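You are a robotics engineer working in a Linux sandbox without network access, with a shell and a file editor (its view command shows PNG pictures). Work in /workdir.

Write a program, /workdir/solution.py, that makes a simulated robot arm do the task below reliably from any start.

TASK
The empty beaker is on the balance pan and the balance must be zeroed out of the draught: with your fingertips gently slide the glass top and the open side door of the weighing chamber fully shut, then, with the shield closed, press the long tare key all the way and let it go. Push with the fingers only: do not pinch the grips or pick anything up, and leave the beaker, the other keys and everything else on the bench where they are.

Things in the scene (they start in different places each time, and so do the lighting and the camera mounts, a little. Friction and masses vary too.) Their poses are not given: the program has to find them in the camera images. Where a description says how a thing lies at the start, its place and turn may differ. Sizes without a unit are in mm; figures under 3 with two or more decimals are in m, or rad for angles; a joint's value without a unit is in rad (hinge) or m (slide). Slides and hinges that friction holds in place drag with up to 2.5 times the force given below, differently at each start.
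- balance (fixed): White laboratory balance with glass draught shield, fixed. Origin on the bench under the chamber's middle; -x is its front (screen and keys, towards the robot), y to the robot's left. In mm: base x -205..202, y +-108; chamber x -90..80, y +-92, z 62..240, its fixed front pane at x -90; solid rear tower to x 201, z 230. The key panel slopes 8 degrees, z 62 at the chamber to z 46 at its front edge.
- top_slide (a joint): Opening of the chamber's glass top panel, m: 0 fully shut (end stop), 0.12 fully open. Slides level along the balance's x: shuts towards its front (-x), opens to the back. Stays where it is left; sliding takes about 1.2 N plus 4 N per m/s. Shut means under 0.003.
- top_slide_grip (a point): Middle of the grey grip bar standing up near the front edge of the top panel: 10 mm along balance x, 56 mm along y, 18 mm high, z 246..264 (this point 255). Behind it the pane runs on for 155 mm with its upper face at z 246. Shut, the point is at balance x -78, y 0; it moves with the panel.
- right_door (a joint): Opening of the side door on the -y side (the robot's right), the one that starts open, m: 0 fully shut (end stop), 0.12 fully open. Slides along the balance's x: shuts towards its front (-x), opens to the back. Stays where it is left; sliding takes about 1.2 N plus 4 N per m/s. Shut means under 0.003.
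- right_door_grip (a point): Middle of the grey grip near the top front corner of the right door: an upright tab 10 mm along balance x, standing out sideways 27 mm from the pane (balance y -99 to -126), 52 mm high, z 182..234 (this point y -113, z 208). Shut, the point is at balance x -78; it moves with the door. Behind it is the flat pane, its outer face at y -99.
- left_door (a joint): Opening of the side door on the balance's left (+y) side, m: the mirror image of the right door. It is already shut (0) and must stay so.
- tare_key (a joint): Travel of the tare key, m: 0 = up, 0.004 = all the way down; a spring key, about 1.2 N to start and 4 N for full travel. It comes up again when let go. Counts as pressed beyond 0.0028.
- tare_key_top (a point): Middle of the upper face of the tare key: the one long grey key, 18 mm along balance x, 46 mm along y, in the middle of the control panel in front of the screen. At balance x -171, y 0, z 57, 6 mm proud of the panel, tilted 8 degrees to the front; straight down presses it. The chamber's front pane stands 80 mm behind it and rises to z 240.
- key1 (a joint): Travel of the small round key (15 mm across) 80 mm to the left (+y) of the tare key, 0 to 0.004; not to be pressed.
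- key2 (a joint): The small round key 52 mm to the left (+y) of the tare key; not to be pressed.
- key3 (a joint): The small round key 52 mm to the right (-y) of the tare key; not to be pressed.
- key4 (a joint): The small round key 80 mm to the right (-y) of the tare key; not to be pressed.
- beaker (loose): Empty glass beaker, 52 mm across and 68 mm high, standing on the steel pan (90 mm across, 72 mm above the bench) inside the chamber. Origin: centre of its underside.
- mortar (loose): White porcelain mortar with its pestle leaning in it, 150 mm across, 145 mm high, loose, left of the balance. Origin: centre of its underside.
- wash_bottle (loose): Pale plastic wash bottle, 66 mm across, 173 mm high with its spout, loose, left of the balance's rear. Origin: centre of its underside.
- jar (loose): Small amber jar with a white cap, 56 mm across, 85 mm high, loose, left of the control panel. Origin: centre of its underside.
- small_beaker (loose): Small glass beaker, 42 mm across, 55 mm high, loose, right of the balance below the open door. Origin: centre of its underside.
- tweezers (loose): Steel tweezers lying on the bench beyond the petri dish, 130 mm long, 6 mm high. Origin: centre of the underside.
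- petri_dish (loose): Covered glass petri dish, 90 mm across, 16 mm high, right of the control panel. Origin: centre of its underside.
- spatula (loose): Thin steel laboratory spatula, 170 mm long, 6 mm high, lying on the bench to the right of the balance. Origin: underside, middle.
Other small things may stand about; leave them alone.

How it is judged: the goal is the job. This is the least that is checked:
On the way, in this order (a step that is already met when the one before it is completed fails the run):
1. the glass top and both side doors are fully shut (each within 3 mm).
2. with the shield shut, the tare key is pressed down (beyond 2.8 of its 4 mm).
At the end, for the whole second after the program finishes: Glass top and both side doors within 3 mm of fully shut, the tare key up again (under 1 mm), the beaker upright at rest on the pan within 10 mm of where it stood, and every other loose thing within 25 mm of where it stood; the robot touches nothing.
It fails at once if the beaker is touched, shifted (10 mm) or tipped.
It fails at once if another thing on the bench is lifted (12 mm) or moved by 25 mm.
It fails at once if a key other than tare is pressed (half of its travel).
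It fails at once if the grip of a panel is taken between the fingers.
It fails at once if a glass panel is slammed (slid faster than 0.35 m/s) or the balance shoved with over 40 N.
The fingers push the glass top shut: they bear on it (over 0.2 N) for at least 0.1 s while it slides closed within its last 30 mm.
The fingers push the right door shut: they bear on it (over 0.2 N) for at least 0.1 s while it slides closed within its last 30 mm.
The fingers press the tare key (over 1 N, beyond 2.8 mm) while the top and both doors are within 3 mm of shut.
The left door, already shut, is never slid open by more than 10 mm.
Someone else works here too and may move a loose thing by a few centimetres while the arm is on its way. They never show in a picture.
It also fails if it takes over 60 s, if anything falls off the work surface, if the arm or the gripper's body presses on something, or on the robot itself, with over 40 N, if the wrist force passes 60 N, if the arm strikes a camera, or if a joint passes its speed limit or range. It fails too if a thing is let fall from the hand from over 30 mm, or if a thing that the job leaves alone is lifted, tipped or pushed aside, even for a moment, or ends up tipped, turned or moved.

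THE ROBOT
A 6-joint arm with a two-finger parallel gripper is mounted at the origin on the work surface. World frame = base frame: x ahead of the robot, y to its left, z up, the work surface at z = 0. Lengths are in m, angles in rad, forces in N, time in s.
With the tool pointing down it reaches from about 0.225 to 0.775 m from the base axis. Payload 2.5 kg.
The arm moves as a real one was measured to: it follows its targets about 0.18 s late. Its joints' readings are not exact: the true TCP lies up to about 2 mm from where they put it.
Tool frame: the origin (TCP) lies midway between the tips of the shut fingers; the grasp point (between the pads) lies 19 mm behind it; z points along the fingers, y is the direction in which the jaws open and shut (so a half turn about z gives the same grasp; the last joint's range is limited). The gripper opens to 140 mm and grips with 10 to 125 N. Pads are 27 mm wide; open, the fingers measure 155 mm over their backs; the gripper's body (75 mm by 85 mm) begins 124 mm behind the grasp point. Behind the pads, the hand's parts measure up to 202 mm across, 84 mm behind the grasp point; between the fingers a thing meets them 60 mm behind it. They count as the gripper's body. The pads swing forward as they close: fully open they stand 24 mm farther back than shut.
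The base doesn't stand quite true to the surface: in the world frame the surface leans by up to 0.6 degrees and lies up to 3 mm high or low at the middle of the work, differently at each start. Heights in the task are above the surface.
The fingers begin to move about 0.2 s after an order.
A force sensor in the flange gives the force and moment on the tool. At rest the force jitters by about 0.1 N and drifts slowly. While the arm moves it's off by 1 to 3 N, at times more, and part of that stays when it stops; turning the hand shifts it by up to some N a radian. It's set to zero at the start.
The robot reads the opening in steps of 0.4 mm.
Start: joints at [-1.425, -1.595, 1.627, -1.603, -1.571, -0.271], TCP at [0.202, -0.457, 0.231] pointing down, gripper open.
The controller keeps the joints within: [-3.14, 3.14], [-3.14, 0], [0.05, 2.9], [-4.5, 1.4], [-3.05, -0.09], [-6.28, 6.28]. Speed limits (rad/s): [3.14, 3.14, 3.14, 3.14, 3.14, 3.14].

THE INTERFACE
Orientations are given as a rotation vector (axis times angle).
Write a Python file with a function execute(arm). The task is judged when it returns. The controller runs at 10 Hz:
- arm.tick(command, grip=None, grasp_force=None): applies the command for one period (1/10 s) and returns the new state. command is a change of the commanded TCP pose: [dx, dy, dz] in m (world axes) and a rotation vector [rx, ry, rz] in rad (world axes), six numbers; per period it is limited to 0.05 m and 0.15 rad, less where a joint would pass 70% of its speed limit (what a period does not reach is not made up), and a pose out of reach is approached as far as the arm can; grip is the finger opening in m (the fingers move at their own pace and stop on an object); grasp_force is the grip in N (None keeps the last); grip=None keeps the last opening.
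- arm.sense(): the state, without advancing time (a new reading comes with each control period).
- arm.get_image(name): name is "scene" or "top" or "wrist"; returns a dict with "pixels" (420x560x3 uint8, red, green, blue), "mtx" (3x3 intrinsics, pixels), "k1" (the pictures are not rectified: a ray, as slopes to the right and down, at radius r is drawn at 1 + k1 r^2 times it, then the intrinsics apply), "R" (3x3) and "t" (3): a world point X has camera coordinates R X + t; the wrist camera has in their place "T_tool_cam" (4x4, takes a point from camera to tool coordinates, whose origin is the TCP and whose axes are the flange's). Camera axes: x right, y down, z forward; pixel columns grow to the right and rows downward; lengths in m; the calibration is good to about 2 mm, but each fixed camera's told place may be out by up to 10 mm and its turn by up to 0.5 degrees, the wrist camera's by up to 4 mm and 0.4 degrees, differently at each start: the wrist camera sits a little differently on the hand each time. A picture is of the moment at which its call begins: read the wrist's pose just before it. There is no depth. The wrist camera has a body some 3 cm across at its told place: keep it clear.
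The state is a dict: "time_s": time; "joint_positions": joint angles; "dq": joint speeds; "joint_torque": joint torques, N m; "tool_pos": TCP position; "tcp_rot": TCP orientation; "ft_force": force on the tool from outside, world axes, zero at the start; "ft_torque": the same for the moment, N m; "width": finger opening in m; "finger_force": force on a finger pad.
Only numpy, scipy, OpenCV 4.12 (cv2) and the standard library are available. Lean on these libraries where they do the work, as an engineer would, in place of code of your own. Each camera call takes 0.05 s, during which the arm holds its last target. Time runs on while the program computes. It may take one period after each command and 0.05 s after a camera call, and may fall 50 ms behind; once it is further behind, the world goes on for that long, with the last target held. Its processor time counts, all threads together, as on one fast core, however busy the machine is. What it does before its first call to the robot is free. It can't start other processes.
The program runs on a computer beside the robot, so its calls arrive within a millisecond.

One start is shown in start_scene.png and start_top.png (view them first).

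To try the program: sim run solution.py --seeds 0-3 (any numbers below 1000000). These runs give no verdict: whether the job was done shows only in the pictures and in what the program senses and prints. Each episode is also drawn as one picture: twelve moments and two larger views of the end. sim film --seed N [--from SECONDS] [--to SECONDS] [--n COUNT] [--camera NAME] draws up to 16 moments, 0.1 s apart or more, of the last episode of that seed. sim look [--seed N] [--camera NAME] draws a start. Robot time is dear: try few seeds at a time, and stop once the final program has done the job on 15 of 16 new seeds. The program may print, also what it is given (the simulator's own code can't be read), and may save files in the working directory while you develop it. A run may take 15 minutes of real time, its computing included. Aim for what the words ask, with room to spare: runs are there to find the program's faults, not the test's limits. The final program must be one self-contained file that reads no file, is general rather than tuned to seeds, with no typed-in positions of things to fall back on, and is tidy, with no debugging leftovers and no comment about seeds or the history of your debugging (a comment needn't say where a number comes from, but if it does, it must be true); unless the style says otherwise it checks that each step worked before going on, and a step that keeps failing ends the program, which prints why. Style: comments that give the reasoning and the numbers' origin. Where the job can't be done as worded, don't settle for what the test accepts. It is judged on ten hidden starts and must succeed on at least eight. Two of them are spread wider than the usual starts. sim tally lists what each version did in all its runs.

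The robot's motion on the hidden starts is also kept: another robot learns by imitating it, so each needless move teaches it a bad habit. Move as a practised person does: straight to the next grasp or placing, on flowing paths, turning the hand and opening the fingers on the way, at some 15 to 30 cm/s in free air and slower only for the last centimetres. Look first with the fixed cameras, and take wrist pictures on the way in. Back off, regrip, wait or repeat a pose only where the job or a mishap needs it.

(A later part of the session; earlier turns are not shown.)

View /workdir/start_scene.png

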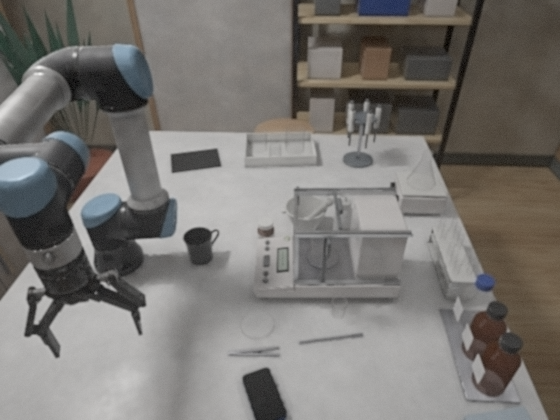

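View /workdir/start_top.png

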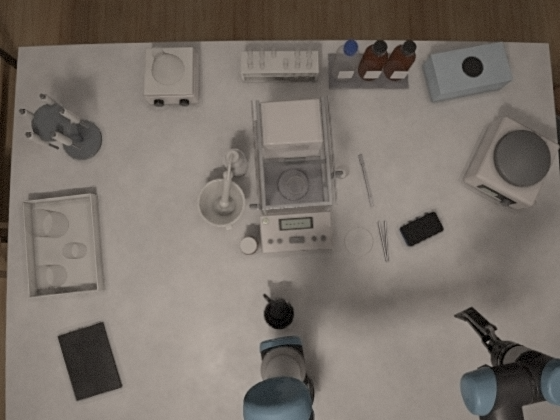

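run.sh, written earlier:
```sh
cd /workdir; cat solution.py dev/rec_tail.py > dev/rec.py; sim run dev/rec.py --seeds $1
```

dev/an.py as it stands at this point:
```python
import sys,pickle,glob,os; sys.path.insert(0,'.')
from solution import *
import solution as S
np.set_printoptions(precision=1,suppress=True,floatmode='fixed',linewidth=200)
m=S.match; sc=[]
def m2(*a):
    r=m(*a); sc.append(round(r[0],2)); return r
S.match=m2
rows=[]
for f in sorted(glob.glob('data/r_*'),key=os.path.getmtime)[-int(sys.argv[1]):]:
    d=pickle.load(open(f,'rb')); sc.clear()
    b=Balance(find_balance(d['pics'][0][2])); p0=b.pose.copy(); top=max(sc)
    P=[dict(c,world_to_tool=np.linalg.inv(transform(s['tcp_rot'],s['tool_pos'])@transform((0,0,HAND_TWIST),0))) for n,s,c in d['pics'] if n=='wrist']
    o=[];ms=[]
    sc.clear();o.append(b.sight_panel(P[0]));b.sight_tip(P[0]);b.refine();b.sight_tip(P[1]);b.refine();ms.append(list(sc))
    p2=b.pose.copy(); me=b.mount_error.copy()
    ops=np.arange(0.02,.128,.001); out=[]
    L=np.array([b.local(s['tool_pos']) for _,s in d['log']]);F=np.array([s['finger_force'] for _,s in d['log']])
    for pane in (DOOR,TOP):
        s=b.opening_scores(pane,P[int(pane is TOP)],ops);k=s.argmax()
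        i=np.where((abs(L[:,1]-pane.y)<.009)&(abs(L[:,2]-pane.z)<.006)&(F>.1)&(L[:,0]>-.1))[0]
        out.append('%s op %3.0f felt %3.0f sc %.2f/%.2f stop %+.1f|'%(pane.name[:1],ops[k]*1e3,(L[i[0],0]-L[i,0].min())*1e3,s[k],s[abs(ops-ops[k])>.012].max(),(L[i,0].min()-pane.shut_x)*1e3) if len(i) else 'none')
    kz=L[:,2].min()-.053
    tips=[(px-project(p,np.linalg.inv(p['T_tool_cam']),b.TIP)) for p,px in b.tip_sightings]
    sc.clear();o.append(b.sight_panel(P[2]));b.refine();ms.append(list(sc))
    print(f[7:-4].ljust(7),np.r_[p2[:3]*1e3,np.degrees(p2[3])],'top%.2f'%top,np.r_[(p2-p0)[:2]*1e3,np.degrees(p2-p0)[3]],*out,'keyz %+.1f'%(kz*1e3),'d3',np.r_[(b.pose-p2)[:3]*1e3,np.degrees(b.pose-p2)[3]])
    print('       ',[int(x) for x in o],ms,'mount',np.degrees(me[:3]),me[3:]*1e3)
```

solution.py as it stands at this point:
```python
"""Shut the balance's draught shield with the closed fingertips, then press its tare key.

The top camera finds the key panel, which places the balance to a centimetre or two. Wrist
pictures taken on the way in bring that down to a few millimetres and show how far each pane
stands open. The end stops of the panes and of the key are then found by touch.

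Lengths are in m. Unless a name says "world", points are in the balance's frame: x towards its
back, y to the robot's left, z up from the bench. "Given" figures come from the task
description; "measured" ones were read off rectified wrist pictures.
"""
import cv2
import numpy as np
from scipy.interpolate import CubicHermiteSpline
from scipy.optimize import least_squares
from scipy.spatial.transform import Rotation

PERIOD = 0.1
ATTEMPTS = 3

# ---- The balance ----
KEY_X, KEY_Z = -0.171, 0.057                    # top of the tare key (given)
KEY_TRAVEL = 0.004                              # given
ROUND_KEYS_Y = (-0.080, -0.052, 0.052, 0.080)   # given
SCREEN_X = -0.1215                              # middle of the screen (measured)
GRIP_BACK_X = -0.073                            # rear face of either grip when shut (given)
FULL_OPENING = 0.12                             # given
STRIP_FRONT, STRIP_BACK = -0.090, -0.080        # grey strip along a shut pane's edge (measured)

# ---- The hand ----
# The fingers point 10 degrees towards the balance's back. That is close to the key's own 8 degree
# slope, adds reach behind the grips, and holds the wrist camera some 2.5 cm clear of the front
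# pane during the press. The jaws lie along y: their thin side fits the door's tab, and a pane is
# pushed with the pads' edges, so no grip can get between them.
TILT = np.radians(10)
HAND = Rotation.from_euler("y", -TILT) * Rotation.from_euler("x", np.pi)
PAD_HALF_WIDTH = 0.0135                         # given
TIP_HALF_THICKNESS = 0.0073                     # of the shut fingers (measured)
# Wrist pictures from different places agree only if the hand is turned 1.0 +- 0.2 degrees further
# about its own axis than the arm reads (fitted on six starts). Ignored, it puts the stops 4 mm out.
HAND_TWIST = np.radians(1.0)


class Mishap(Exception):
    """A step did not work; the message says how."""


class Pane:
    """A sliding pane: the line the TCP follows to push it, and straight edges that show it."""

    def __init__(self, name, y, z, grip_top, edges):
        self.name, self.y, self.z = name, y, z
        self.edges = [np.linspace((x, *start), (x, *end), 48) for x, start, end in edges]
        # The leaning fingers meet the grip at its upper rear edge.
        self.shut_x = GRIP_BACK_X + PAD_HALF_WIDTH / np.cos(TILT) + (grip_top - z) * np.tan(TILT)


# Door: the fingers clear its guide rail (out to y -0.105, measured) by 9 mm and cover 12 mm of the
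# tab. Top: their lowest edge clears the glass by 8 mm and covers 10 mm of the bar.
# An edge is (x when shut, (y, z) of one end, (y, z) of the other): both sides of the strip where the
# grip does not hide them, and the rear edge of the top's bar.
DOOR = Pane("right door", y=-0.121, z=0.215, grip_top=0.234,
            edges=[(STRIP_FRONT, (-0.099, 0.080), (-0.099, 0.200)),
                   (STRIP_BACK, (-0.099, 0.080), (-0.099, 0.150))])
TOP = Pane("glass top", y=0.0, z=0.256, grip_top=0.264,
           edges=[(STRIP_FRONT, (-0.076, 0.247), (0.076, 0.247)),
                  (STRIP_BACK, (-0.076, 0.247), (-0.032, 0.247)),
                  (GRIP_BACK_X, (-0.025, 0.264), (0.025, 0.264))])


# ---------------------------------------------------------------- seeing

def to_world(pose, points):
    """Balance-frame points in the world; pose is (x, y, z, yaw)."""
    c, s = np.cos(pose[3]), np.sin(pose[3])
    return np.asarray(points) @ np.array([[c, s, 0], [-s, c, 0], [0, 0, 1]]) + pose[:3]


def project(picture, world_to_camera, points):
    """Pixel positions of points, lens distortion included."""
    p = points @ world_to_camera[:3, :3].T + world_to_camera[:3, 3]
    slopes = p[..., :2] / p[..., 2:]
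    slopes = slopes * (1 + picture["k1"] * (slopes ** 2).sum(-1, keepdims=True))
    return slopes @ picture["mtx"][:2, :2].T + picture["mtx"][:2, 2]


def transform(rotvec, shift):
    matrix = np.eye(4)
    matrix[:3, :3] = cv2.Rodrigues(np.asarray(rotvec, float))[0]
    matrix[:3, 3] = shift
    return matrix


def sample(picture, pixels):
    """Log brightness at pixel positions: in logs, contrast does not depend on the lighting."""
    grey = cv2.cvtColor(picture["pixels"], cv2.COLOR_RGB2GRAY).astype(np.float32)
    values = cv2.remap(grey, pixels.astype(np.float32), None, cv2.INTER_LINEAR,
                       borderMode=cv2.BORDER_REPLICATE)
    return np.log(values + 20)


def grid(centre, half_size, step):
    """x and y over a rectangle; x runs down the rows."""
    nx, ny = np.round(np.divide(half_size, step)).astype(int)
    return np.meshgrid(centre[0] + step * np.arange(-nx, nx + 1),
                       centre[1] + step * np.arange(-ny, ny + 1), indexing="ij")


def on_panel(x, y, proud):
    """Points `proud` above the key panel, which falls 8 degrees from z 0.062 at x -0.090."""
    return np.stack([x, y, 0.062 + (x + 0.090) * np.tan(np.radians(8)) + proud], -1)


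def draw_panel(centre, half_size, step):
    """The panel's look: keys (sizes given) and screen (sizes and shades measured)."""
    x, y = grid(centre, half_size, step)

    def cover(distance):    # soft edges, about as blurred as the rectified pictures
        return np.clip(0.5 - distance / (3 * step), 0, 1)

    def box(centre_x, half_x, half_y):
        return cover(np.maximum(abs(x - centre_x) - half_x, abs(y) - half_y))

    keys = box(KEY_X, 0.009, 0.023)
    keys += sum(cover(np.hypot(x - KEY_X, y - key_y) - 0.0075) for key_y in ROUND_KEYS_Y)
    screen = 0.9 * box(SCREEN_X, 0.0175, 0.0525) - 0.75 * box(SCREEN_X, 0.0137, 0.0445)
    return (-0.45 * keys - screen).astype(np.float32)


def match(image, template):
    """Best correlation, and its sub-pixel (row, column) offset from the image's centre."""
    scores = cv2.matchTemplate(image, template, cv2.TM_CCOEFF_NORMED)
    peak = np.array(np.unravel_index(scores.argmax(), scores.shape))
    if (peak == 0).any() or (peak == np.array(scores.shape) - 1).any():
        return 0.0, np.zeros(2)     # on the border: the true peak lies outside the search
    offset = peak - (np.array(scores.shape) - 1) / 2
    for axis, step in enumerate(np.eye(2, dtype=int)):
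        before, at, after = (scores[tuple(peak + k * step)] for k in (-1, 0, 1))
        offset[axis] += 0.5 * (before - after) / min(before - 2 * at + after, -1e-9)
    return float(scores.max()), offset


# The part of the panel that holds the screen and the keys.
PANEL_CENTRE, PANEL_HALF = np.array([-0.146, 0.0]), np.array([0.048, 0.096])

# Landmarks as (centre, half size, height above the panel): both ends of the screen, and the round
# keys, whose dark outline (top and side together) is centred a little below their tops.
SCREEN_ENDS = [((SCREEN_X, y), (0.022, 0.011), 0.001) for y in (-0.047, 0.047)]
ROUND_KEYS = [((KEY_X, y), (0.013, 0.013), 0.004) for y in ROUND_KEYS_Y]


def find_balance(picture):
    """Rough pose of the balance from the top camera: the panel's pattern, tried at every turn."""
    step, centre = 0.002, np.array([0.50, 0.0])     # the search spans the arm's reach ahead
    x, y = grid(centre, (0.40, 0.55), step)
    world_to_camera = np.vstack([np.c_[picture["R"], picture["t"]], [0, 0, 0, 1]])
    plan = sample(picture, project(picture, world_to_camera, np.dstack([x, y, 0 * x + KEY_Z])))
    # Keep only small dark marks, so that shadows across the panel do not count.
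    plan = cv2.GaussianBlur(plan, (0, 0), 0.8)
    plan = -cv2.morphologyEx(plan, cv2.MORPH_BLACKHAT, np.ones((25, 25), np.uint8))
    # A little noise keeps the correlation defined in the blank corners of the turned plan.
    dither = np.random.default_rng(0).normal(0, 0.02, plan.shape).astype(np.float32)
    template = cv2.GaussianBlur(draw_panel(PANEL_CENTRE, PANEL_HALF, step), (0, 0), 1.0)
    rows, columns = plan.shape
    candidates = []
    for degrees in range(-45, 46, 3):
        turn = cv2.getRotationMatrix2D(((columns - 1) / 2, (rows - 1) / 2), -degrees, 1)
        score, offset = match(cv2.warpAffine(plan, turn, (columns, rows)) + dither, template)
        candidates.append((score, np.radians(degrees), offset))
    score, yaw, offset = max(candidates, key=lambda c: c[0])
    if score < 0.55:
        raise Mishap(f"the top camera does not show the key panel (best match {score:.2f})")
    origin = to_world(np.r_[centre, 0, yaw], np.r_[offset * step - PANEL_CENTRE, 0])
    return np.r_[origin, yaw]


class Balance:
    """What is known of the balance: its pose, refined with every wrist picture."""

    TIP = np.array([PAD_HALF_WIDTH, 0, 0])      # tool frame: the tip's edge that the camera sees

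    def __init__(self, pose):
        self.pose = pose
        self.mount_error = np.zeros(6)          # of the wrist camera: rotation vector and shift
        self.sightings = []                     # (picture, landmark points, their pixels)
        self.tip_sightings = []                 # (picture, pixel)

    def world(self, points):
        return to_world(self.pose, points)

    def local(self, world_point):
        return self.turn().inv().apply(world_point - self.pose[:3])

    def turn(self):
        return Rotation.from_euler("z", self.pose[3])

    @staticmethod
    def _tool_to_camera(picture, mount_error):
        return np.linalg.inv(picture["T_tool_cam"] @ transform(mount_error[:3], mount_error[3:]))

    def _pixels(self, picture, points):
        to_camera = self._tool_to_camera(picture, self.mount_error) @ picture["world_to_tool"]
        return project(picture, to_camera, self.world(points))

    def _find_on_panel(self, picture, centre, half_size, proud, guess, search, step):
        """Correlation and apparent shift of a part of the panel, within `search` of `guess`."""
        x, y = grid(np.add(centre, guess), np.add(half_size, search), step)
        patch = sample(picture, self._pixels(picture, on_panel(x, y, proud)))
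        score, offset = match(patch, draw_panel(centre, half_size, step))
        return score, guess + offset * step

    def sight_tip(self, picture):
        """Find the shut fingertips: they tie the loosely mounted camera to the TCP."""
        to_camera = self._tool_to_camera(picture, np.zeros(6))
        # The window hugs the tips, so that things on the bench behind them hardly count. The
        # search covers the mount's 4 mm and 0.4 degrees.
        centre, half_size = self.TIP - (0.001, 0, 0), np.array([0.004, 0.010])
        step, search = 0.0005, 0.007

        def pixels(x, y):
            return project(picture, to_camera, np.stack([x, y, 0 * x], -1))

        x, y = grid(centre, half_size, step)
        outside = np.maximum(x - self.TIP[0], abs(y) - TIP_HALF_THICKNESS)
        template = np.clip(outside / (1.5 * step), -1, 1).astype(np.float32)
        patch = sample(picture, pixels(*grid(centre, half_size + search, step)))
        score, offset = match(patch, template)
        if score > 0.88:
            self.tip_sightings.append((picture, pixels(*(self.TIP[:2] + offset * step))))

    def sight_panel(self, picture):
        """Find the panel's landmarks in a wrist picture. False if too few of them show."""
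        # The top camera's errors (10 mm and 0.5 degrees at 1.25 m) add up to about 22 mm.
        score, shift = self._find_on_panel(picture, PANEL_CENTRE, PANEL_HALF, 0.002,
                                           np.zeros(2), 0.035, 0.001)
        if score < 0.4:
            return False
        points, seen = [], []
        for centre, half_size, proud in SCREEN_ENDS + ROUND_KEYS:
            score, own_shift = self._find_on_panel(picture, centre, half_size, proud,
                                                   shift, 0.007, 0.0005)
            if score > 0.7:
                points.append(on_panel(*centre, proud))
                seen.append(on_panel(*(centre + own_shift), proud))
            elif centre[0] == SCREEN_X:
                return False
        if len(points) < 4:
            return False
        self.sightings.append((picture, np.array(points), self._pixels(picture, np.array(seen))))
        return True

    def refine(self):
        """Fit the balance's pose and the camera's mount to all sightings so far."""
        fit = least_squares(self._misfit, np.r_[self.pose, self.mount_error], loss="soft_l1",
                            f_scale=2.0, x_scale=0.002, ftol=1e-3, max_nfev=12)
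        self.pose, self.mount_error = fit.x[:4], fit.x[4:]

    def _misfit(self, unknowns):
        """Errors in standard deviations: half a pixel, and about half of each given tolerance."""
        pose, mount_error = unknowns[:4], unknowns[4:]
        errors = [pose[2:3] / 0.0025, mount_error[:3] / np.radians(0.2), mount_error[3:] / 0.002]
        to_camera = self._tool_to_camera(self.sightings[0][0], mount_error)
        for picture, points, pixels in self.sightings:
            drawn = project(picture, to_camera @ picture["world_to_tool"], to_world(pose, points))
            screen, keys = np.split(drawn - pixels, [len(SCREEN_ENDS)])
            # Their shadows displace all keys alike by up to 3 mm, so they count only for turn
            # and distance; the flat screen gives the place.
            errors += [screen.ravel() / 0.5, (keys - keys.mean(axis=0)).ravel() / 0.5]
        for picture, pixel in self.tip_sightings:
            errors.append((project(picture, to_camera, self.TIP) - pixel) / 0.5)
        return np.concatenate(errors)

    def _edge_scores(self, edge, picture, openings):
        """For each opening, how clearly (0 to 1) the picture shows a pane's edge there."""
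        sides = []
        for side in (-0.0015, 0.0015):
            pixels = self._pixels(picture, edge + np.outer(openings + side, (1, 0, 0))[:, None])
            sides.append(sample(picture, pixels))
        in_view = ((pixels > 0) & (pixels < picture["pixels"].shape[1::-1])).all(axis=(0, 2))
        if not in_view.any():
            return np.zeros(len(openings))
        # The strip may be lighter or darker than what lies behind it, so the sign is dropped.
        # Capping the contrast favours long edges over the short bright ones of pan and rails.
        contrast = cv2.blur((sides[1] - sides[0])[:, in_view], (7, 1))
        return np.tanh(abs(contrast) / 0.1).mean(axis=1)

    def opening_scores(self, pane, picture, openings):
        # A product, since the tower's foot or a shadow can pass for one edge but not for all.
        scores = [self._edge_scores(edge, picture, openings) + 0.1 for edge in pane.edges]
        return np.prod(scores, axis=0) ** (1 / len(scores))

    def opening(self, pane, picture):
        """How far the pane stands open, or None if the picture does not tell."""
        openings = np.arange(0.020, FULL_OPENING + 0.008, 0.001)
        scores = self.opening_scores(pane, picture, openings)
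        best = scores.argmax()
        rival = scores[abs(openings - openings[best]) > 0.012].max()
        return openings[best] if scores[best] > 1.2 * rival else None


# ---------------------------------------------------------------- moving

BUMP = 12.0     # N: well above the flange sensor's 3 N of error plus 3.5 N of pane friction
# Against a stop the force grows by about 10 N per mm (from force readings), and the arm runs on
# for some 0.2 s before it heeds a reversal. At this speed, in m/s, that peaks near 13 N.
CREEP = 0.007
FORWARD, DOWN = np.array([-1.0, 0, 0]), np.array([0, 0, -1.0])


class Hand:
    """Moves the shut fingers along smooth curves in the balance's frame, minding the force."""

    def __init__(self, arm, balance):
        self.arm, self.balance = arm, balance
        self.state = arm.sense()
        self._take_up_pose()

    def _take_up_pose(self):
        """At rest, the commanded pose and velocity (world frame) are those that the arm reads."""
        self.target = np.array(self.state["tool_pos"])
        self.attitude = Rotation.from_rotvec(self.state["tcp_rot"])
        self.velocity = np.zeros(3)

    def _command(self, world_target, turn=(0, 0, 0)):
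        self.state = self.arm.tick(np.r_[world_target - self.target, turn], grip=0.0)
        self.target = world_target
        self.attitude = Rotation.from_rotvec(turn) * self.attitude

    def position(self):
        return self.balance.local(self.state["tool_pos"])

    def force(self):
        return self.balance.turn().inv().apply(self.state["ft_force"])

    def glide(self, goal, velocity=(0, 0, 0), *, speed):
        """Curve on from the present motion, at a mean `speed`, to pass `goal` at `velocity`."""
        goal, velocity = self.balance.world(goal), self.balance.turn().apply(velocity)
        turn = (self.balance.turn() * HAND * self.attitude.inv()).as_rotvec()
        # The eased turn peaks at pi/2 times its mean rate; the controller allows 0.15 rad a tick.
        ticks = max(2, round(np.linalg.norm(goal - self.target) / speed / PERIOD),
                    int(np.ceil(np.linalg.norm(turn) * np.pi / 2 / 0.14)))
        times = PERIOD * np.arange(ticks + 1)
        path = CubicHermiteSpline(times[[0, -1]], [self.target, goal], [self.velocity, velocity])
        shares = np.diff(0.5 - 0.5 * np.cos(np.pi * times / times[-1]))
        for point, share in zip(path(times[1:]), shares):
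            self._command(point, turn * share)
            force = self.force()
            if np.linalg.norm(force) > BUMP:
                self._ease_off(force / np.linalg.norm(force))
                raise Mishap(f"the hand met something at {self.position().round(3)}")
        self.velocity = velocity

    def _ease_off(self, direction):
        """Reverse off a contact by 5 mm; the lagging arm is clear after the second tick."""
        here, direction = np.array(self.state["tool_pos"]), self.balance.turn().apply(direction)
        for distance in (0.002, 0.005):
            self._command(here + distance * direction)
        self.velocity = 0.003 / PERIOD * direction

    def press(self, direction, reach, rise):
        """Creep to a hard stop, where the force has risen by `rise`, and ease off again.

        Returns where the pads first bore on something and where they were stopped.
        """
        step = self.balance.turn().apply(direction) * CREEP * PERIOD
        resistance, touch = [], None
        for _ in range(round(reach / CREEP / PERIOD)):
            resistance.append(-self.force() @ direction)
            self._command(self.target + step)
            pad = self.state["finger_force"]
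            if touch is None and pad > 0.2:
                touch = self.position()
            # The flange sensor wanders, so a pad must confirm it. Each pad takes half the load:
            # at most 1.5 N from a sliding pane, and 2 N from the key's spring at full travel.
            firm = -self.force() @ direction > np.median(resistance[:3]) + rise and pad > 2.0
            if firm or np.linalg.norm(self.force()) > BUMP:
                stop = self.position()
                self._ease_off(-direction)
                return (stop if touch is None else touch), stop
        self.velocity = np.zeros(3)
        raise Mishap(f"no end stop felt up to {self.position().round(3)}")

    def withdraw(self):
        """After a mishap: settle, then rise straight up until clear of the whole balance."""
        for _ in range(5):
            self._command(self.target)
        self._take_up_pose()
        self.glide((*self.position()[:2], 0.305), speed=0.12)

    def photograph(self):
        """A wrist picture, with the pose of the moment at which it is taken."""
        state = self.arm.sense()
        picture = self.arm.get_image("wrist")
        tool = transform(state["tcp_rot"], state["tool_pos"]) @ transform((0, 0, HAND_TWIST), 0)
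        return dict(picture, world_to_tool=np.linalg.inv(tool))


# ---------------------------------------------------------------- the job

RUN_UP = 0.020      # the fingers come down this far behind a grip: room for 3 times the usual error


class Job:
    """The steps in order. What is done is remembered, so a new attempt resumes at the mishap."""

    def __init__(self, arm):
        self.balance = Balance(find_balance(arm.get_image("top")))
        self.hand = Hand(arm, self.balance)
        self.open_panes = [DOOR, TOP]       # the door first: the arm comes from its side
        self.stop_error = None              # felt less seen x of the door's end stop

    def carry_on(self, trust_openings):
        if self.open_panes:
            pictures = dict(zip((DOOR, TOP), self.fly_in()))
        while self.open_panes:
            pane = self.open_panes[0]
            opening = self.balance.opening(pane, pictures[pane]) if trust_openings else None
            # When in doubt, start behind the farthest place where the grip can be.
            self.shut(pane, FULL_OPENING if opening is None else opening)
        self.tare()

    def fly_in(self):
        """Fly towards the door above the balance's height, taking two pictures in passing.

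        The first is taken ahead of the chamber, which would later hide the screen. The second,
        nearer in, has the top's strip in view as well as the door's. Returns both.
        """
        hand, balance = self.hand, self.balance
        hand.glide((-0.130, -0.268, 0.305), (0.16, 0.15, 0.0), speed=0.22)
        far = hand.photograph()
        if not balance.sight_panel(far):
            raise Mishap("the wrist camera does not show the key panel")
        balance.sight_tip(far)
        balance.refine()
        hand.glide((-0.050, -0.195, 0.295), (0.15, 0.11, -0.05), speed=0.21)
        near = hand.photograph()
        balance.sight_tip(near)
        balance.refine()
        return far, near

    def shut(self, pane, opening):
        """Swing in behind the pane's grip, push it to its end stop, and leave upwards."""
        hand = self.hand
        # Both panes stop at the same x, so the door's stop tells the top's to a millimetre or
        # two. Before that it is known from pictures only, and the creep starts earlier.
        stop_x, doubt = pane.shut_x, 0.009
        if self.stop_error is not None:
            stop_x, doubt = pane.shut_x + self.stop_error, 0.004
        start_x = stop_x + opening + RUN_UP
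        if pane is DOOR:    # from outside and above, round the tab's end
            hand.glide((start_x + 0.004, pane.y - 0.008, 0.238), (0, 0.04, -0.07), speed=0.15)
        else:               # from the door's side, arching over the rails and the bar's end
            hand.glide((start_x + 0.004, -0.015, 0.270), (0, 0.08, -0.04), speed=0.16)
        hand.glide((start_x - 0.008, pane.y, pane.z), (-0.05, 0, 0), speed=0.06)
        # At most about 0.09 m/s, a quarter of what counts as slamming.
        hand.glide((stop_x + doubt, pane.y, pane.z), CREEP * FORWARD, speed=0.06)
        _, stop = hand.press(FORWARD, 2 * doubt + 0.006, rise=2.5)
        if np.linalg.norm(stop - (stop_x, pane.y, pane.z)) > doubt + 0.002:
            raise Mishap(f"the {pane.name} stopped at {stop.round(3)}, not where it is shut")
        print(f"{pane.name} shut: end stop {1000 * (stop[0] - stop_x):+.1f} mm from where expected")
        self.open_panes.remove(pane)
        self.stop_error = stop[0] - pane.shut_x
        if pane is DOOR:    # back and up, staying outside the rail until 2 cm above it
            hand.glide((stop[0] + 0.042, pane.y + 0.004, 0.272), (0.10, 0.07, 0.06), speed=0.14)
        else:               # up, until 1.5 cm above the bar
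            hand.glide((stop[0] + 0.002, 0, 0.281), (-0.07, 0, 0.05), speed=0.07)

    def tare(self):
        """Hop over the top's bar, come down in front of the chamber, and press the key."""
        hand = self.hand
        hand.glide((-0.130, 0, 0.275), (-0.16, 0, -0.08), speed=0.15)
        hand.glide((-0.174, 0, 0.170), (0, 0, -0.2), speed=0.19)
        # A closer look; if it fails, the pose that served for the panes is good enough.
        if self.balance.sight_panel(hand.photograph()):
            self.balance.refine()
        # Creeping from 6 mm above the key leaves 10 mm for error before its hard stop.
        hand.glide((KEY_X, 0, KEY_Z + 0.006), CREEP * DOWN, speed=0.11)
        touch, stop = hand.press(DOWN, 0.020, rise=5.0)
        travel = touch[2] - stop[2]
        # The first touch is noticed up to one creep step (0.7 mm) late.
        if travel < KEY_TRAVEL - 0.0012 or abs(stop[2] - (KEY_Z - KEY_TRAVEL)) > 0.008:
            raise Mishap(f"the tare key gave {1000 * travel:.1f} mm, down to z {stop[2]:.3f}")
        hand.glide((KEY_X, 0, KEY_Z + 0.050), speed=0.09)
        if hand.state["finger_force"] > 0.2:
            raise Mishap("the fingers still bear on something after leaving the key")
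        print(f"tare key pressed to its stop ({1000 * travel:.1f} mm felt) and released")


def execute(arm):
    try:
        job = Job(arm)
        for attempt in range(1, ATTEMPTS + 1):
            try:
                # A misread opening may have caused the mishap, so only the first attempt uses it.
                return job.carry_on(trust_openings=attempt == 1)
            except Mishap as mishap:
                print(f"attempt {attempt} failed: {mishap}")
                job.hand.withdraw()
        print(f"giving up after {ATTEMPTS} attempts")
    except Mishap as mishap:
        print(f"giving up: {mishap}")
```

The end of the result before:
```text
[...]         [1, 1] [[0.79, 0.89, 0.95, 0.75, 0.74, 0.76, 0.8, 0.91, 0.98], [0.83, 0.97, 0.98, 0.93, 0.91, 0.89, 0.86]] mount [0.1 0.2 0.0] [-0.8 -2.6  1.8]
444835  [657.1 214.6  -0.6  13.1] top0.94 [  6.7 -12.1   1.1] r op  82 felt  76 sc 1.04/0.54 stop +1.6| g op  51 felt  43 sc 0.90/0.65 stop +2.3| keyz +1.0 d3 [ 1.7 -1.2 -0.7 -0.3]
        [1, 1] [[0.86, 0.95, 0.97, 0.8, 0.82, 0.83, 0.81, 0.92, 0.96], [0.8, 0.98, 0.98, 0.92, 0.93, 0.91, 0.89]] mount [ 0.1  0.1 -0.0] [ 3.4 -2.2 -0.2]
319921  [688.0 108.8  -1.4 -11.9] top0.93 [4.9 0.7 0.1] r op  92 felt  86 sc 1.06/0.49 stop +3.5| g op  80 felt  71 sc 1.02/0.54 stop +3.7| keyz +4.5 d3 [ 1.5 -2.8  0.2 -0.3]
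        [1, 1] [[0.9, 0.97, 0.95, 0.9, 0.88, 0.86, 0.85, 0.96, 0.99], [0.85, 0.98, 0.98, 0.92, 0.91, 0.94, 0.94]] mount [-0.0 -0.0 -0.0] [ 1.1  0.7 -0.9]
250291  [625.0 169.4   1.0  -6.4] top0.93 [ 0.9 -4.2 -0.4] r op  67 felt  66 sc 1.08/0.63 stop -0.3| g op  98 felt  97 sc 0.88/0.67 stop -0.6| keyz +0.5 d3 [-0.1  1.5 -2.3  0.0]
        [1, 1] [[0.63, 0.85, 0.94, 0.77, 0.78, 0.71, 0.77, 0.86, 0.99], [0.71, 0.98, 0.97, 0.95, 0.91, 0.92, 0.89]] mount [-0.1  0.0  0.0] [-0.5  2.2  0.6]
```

```bash
cd /workdir; python3 - <<'E'
s=open('solution.py').read()
def rep(a,b):
    global s
    assert s.count(a)==1,a
    s=s.replace(a,b)
rep('''        hand.glide((-0.174, 0, 0.170), (0, 0, -0.2), speed=0.19)
        # A closer look; if it fails, the pose that served for the panes is good enough.
        if self.balance.sight_panel(hand.photograph()):
            self.balance.refine()
        # Creeping from 6 mm above the key leaves 10 mm for error before its hard stop.
        hand.glide((KEY_X, 0, KEY_Z + 0.006), CREEP * DOWN, speed=0.11)
''','''        hand.glide((KEY_X, 0, 0.170), (0, 0, -0.22), speed=0.20)
        # Creeping from 5 mm above the key leaves 9 mm for error before its hard stop.
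        hand.glide((KEY_X, 0, KEY_Z + 0.005), CREEP * DOWN, speed=0.12)
''')
rep("KEY_TRAVEL)) > 0.008","KEY_TRAVEL)) > 0.009")
rep("pane.shut_x, 0.009","pane.shut_x, 0.008")
rep("self.stop_error, 0.004","self.stop_error, 0.003")
rep("z=0.256","z=0.257")
rep("clears the glass by 8 mm and covers 10 mm of the bar","clears the glass by 9 mm and covers 9 mm of the bar")
rep("if score > 0.7:\n","if score > 0.6:\n")
rep("at most 1.5 N from a sliding pane","up to about 1.5 N from a sliding pane")
open('solution.py','w').write(s)
E
cat solution.py dev/rec_tail.py > dev/fault.py; cat >> dev/fault.py <<'E'
_op=Balance.opening
Balance.opening=lambda self,pane,pic: _op(self,pane,pic) if pane is DOOR else 0.02
E
sim run dev/fault.py --seeds 6; sh dev/run.sh 7-12; sed -i 's/;o.append(b.sight_panel(P\[2\]));b.refine();/;o.append(b.sight_panel(P[-1]));b.refine();/' dev/an.py; python3 dev/an.py 7
```

```text
seed 6: ran (23.3 s, 0.15 s of it while the program computed)
  peaks (forces smoothed over 0.04 s; joint_speed as a share of its limit): {'wrist_N': 19.09, 'joint_speed': 0.28}
  printed:
    right door shut: end stop +1.6 mm from where expected
    attempt 1 failed: no end stop felt up to [-0.064  0.     0.257]
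    glass top shut: end stop +0.8 mm from where expected
    tare key pressed to its stop (4.4 mm felt) and released
    tag 19233
seed 6 drawn, picture: /workdir/pics/film_17_6.png
1 run
seed 7: ran (16.11 s, 0.16 s of it while the program computed)
  peaks (forces smoothed over 0.04 s; joint_speed as a share of its limit): {'wrist_N': 13.63, 'joint_speed': 0.27}
  printed:
    right door shut: end stop +1.8 mm from where expected
    glass top shut: end stop -0.0 mm from where expected
    tare key pressed to its stop (3.8 mm felt) and released
    tag 222684
seed 8: ran (17.58 s, 0.13 s of it while the program computed)
  peaks (forces smoothed over 0.04 s; joint_speed as a share of its limit): {'wrist_N': 15.12, 'joint_speed': 0.19}
  printed:
    right door shut: end stop -0.2 mm from where expected
    glass top shut: end stop -0.6 mm from where expected
    tare key pressed to its stop (3.7 mm felt) and released
    tag 108520
seed 9: ran (17.33 s, 0.18 s of it while the program computed)
  peaks (forces smoothed over 0.04 s; joint_speed as a share of its limit): {'wrist_N': 14.52, 'joint_speed': 0.21}
  printed:
    right door shut: end stop -0.4 mm from where expected
    glass top shut: end stop +0.5 mm from where expected
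    tare key pressed to its stop (3.8 mm felt) and released
    tag 383465
seed 10: ran (15.69 s, 0.14 s of it while the program computed)
  peaks (forces smoothed over 0.04 s; joint_speed as a share of its limit): {'wrist_N': 15.13, 'joint_speed': 0.19}
  printed:
    right door shut: end stop +1.4 mm from where expected
    glass top shut: end stop +0.8 mm from where expected
    tare key pressed to its stop (3.8 mm felt) and released
    tag 9675
seed 11: ran (17.41 s, 0.16 s of it while the program computed)
  peaks (forces smoothed over 0.04 s; joint_speed as a share of its limit): {'wrist_N': 20.74, 'joint_speed': 0.25}
  printed:
    right door shut: end stop -1.6 mm from where expected
    glass top shut: end stop -0.0 mm from where expected
    tare key pressed to its stop (4.3 mm felt) and released
    tag 401000
seed 12: ran (17.91 s, 0.16 s of it while the program computed)
  peaks (forces smoothed over 0.04 s; joint_speed as a share of its limit): {'wrist_N': 15.99, 'joint_speed': 0.24}
  printed:
    right door shut: end stop -0.9 mm from where expected
    glass top shut: end stop -0.8 mm from where expected
    tare key pressed to its stop (4.3 mm felt) and released
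    tag 174181
seed 7 drawn, picture: /workdir/pics/film_23_7.png
seed 8 drawn, picture: /workdir/pics/film_23_8.png
seed 9 drawn, picture: /workdir/pics/film_23_9.png
seed 10 drawn, picture: /workdir/pics/film_23_10.png
seed 11 drawn, picture: /workdir/pics/film_23_11.png
seed 12 drawn, picture: /workdir/pics/film_23_12.png
6 run
19233   [ 609.0 -108.2    1.1   -3.4] top0.92 [ 1.7  5.1 -0.4] r op  66 felt  63 sc 1.03/0.51 stop +1.5| g op 112 felt 105 sc 0.91/0.72 stop +2.2| keyz +1.8 d3 [ 1.5 -4.1  0.3 -0.3]
        [1, 1] [[0.88, 0.96, 0.96, 0.83, 0.87, 0.81, 0.82, 0.92, 0.98], [0.67, 0.98, 0.99, 0.85, 0.88, 0.83, 0.83]] mount [0.1 0.1 0.0] [-0.3 -1.6  0.8]
222684  [570.8 210.2   0.3  -7.9] top0.89 [-0.2 -1.7 -1.9] r op  48 felt  44 sc 0.97/0.70 stop +1.7| g op  71 felt  69 sc 0.80/0.62 stop +1.8| keyz +2.2 d3 [ 2.7 -1.9  0.2 -0.5]
        [1, 1] [[0.83, 0.96, 0.95, 0.87, 0.87, 0.84, 0.83, 0.87, 0.97], [0.72, 0.99, 0.99, 0.85, 0.87, 0.84, 0.82]] mount [ 0.1  0.1 -0.0] [ 1.6 -1.2  0.3]
9675    [661.2 -48.9  -0.4  -9.8] top0.94 [ 0.2 -3.6 -0.8] r op  64 felt  60 sc 1.08/0.62 stop +1.3| g op  57 felt  54 sc 0.80/0.65 stop +2.1| keyz +2.2 d3 [ 1.4 -2.3 -2.5 -0.6]
        [1, 1] [[0.87, 0.96, 0.96, 0.78, 0.85, 0.81, 0.82, 0.92, 0.98], [0.6, 0.94, 0.98, 0.87, 0.91, 0.83, 0.81]] mount [ 0.1  0.1 -0.0] [ 3.2 -2.1 -0.1]
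383465  [611.6  28.4  -0.8   7.9] top0.94 [-8.5 -5.5 -1.1] r op 111 felt 104 sc 1.02/0.58 stop -0.4| g op  55 felt  53 sc 0.98/0.55 stop -0.0| keyz +1.4 d3 [ 0.3 -2.3 -3.2  0.3]
        [1, 1] [[0.51, 0.91, 0.62, 0.81, 0.81, 0.79, 0.79, 0.91, 0.98], [0.63, 0.98, 0.98, 0.73, 0.75, 0.82, 0.82]] mount [ 0.0 -0.1 -0.0] [-0.7 -0.5 -0.5]
108520  [676.2  91.5  -1.2   8.0] top0.94 [ 1.0  2.7 -1.0] r op  94 felt  86 sc 0.80/0.59 stop -0.3| g op  76 felt  75 sc 1.10/0.48 stop -0.8| keyz +1.5 d3 [-0.2 -1.2 -1.1  0.2]
        [1, 1] [[0.88, 0.97, 0.96, 0.83, 0.86, 0.81, 0.81, 0.95, 0.97], [0.59, 0.98, 0.97, 0.79, 0.81, 0.82, 0.84]] mount [ 0.1 -0.0 -0.0] [ 1.9 -1.7 -0.7]
401000  [600.2 138.8  -4.3 -13.4] top0.91 [13.0 -1.1 -1.4] r op  60 felt  53 sc 0.94/0.47 stop -1.7| g op  89 felt  87 sc 1.09/0.51 stop -1.7| keyz +1.0 d3 [-0.6 -2.2 -3.0  0.2]
        [1, 1] [[0.8, 0.92, 0.91, 0.93, 0.91, 0.9, 0.9, 0.96, 0.98], [0.6, 0.99, 0.98, 0.8, 0.86, 0.94, 0.92]] mount [ 0.1 -0.3 -0.0] [ 0.3 -2.9 -2.3]
174181  [636.4 181.7   0.0  -9.4] top0.93 [-0.5 -5.6 -0.4] r op 110 felt 103 sc 0.88/0.60 stop -1.0| g op  46 felt  44 sc 1.07/0.58 stop -1.8| keyz +0.2 d3 [ 0.3 -3.2  0.1 -0.1]
        [1, 1] [[0.94, 0.97, 0.96, 0.9, 0.93, 0.89, 0.87, 0.89, 0.96], [0.73, 0.97, 0.99, 0.85, 0.87, 0.87, 0.87]] mount [ 0.0  0.1 -0.0] [ 1.3 -0.3  0.1]
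```

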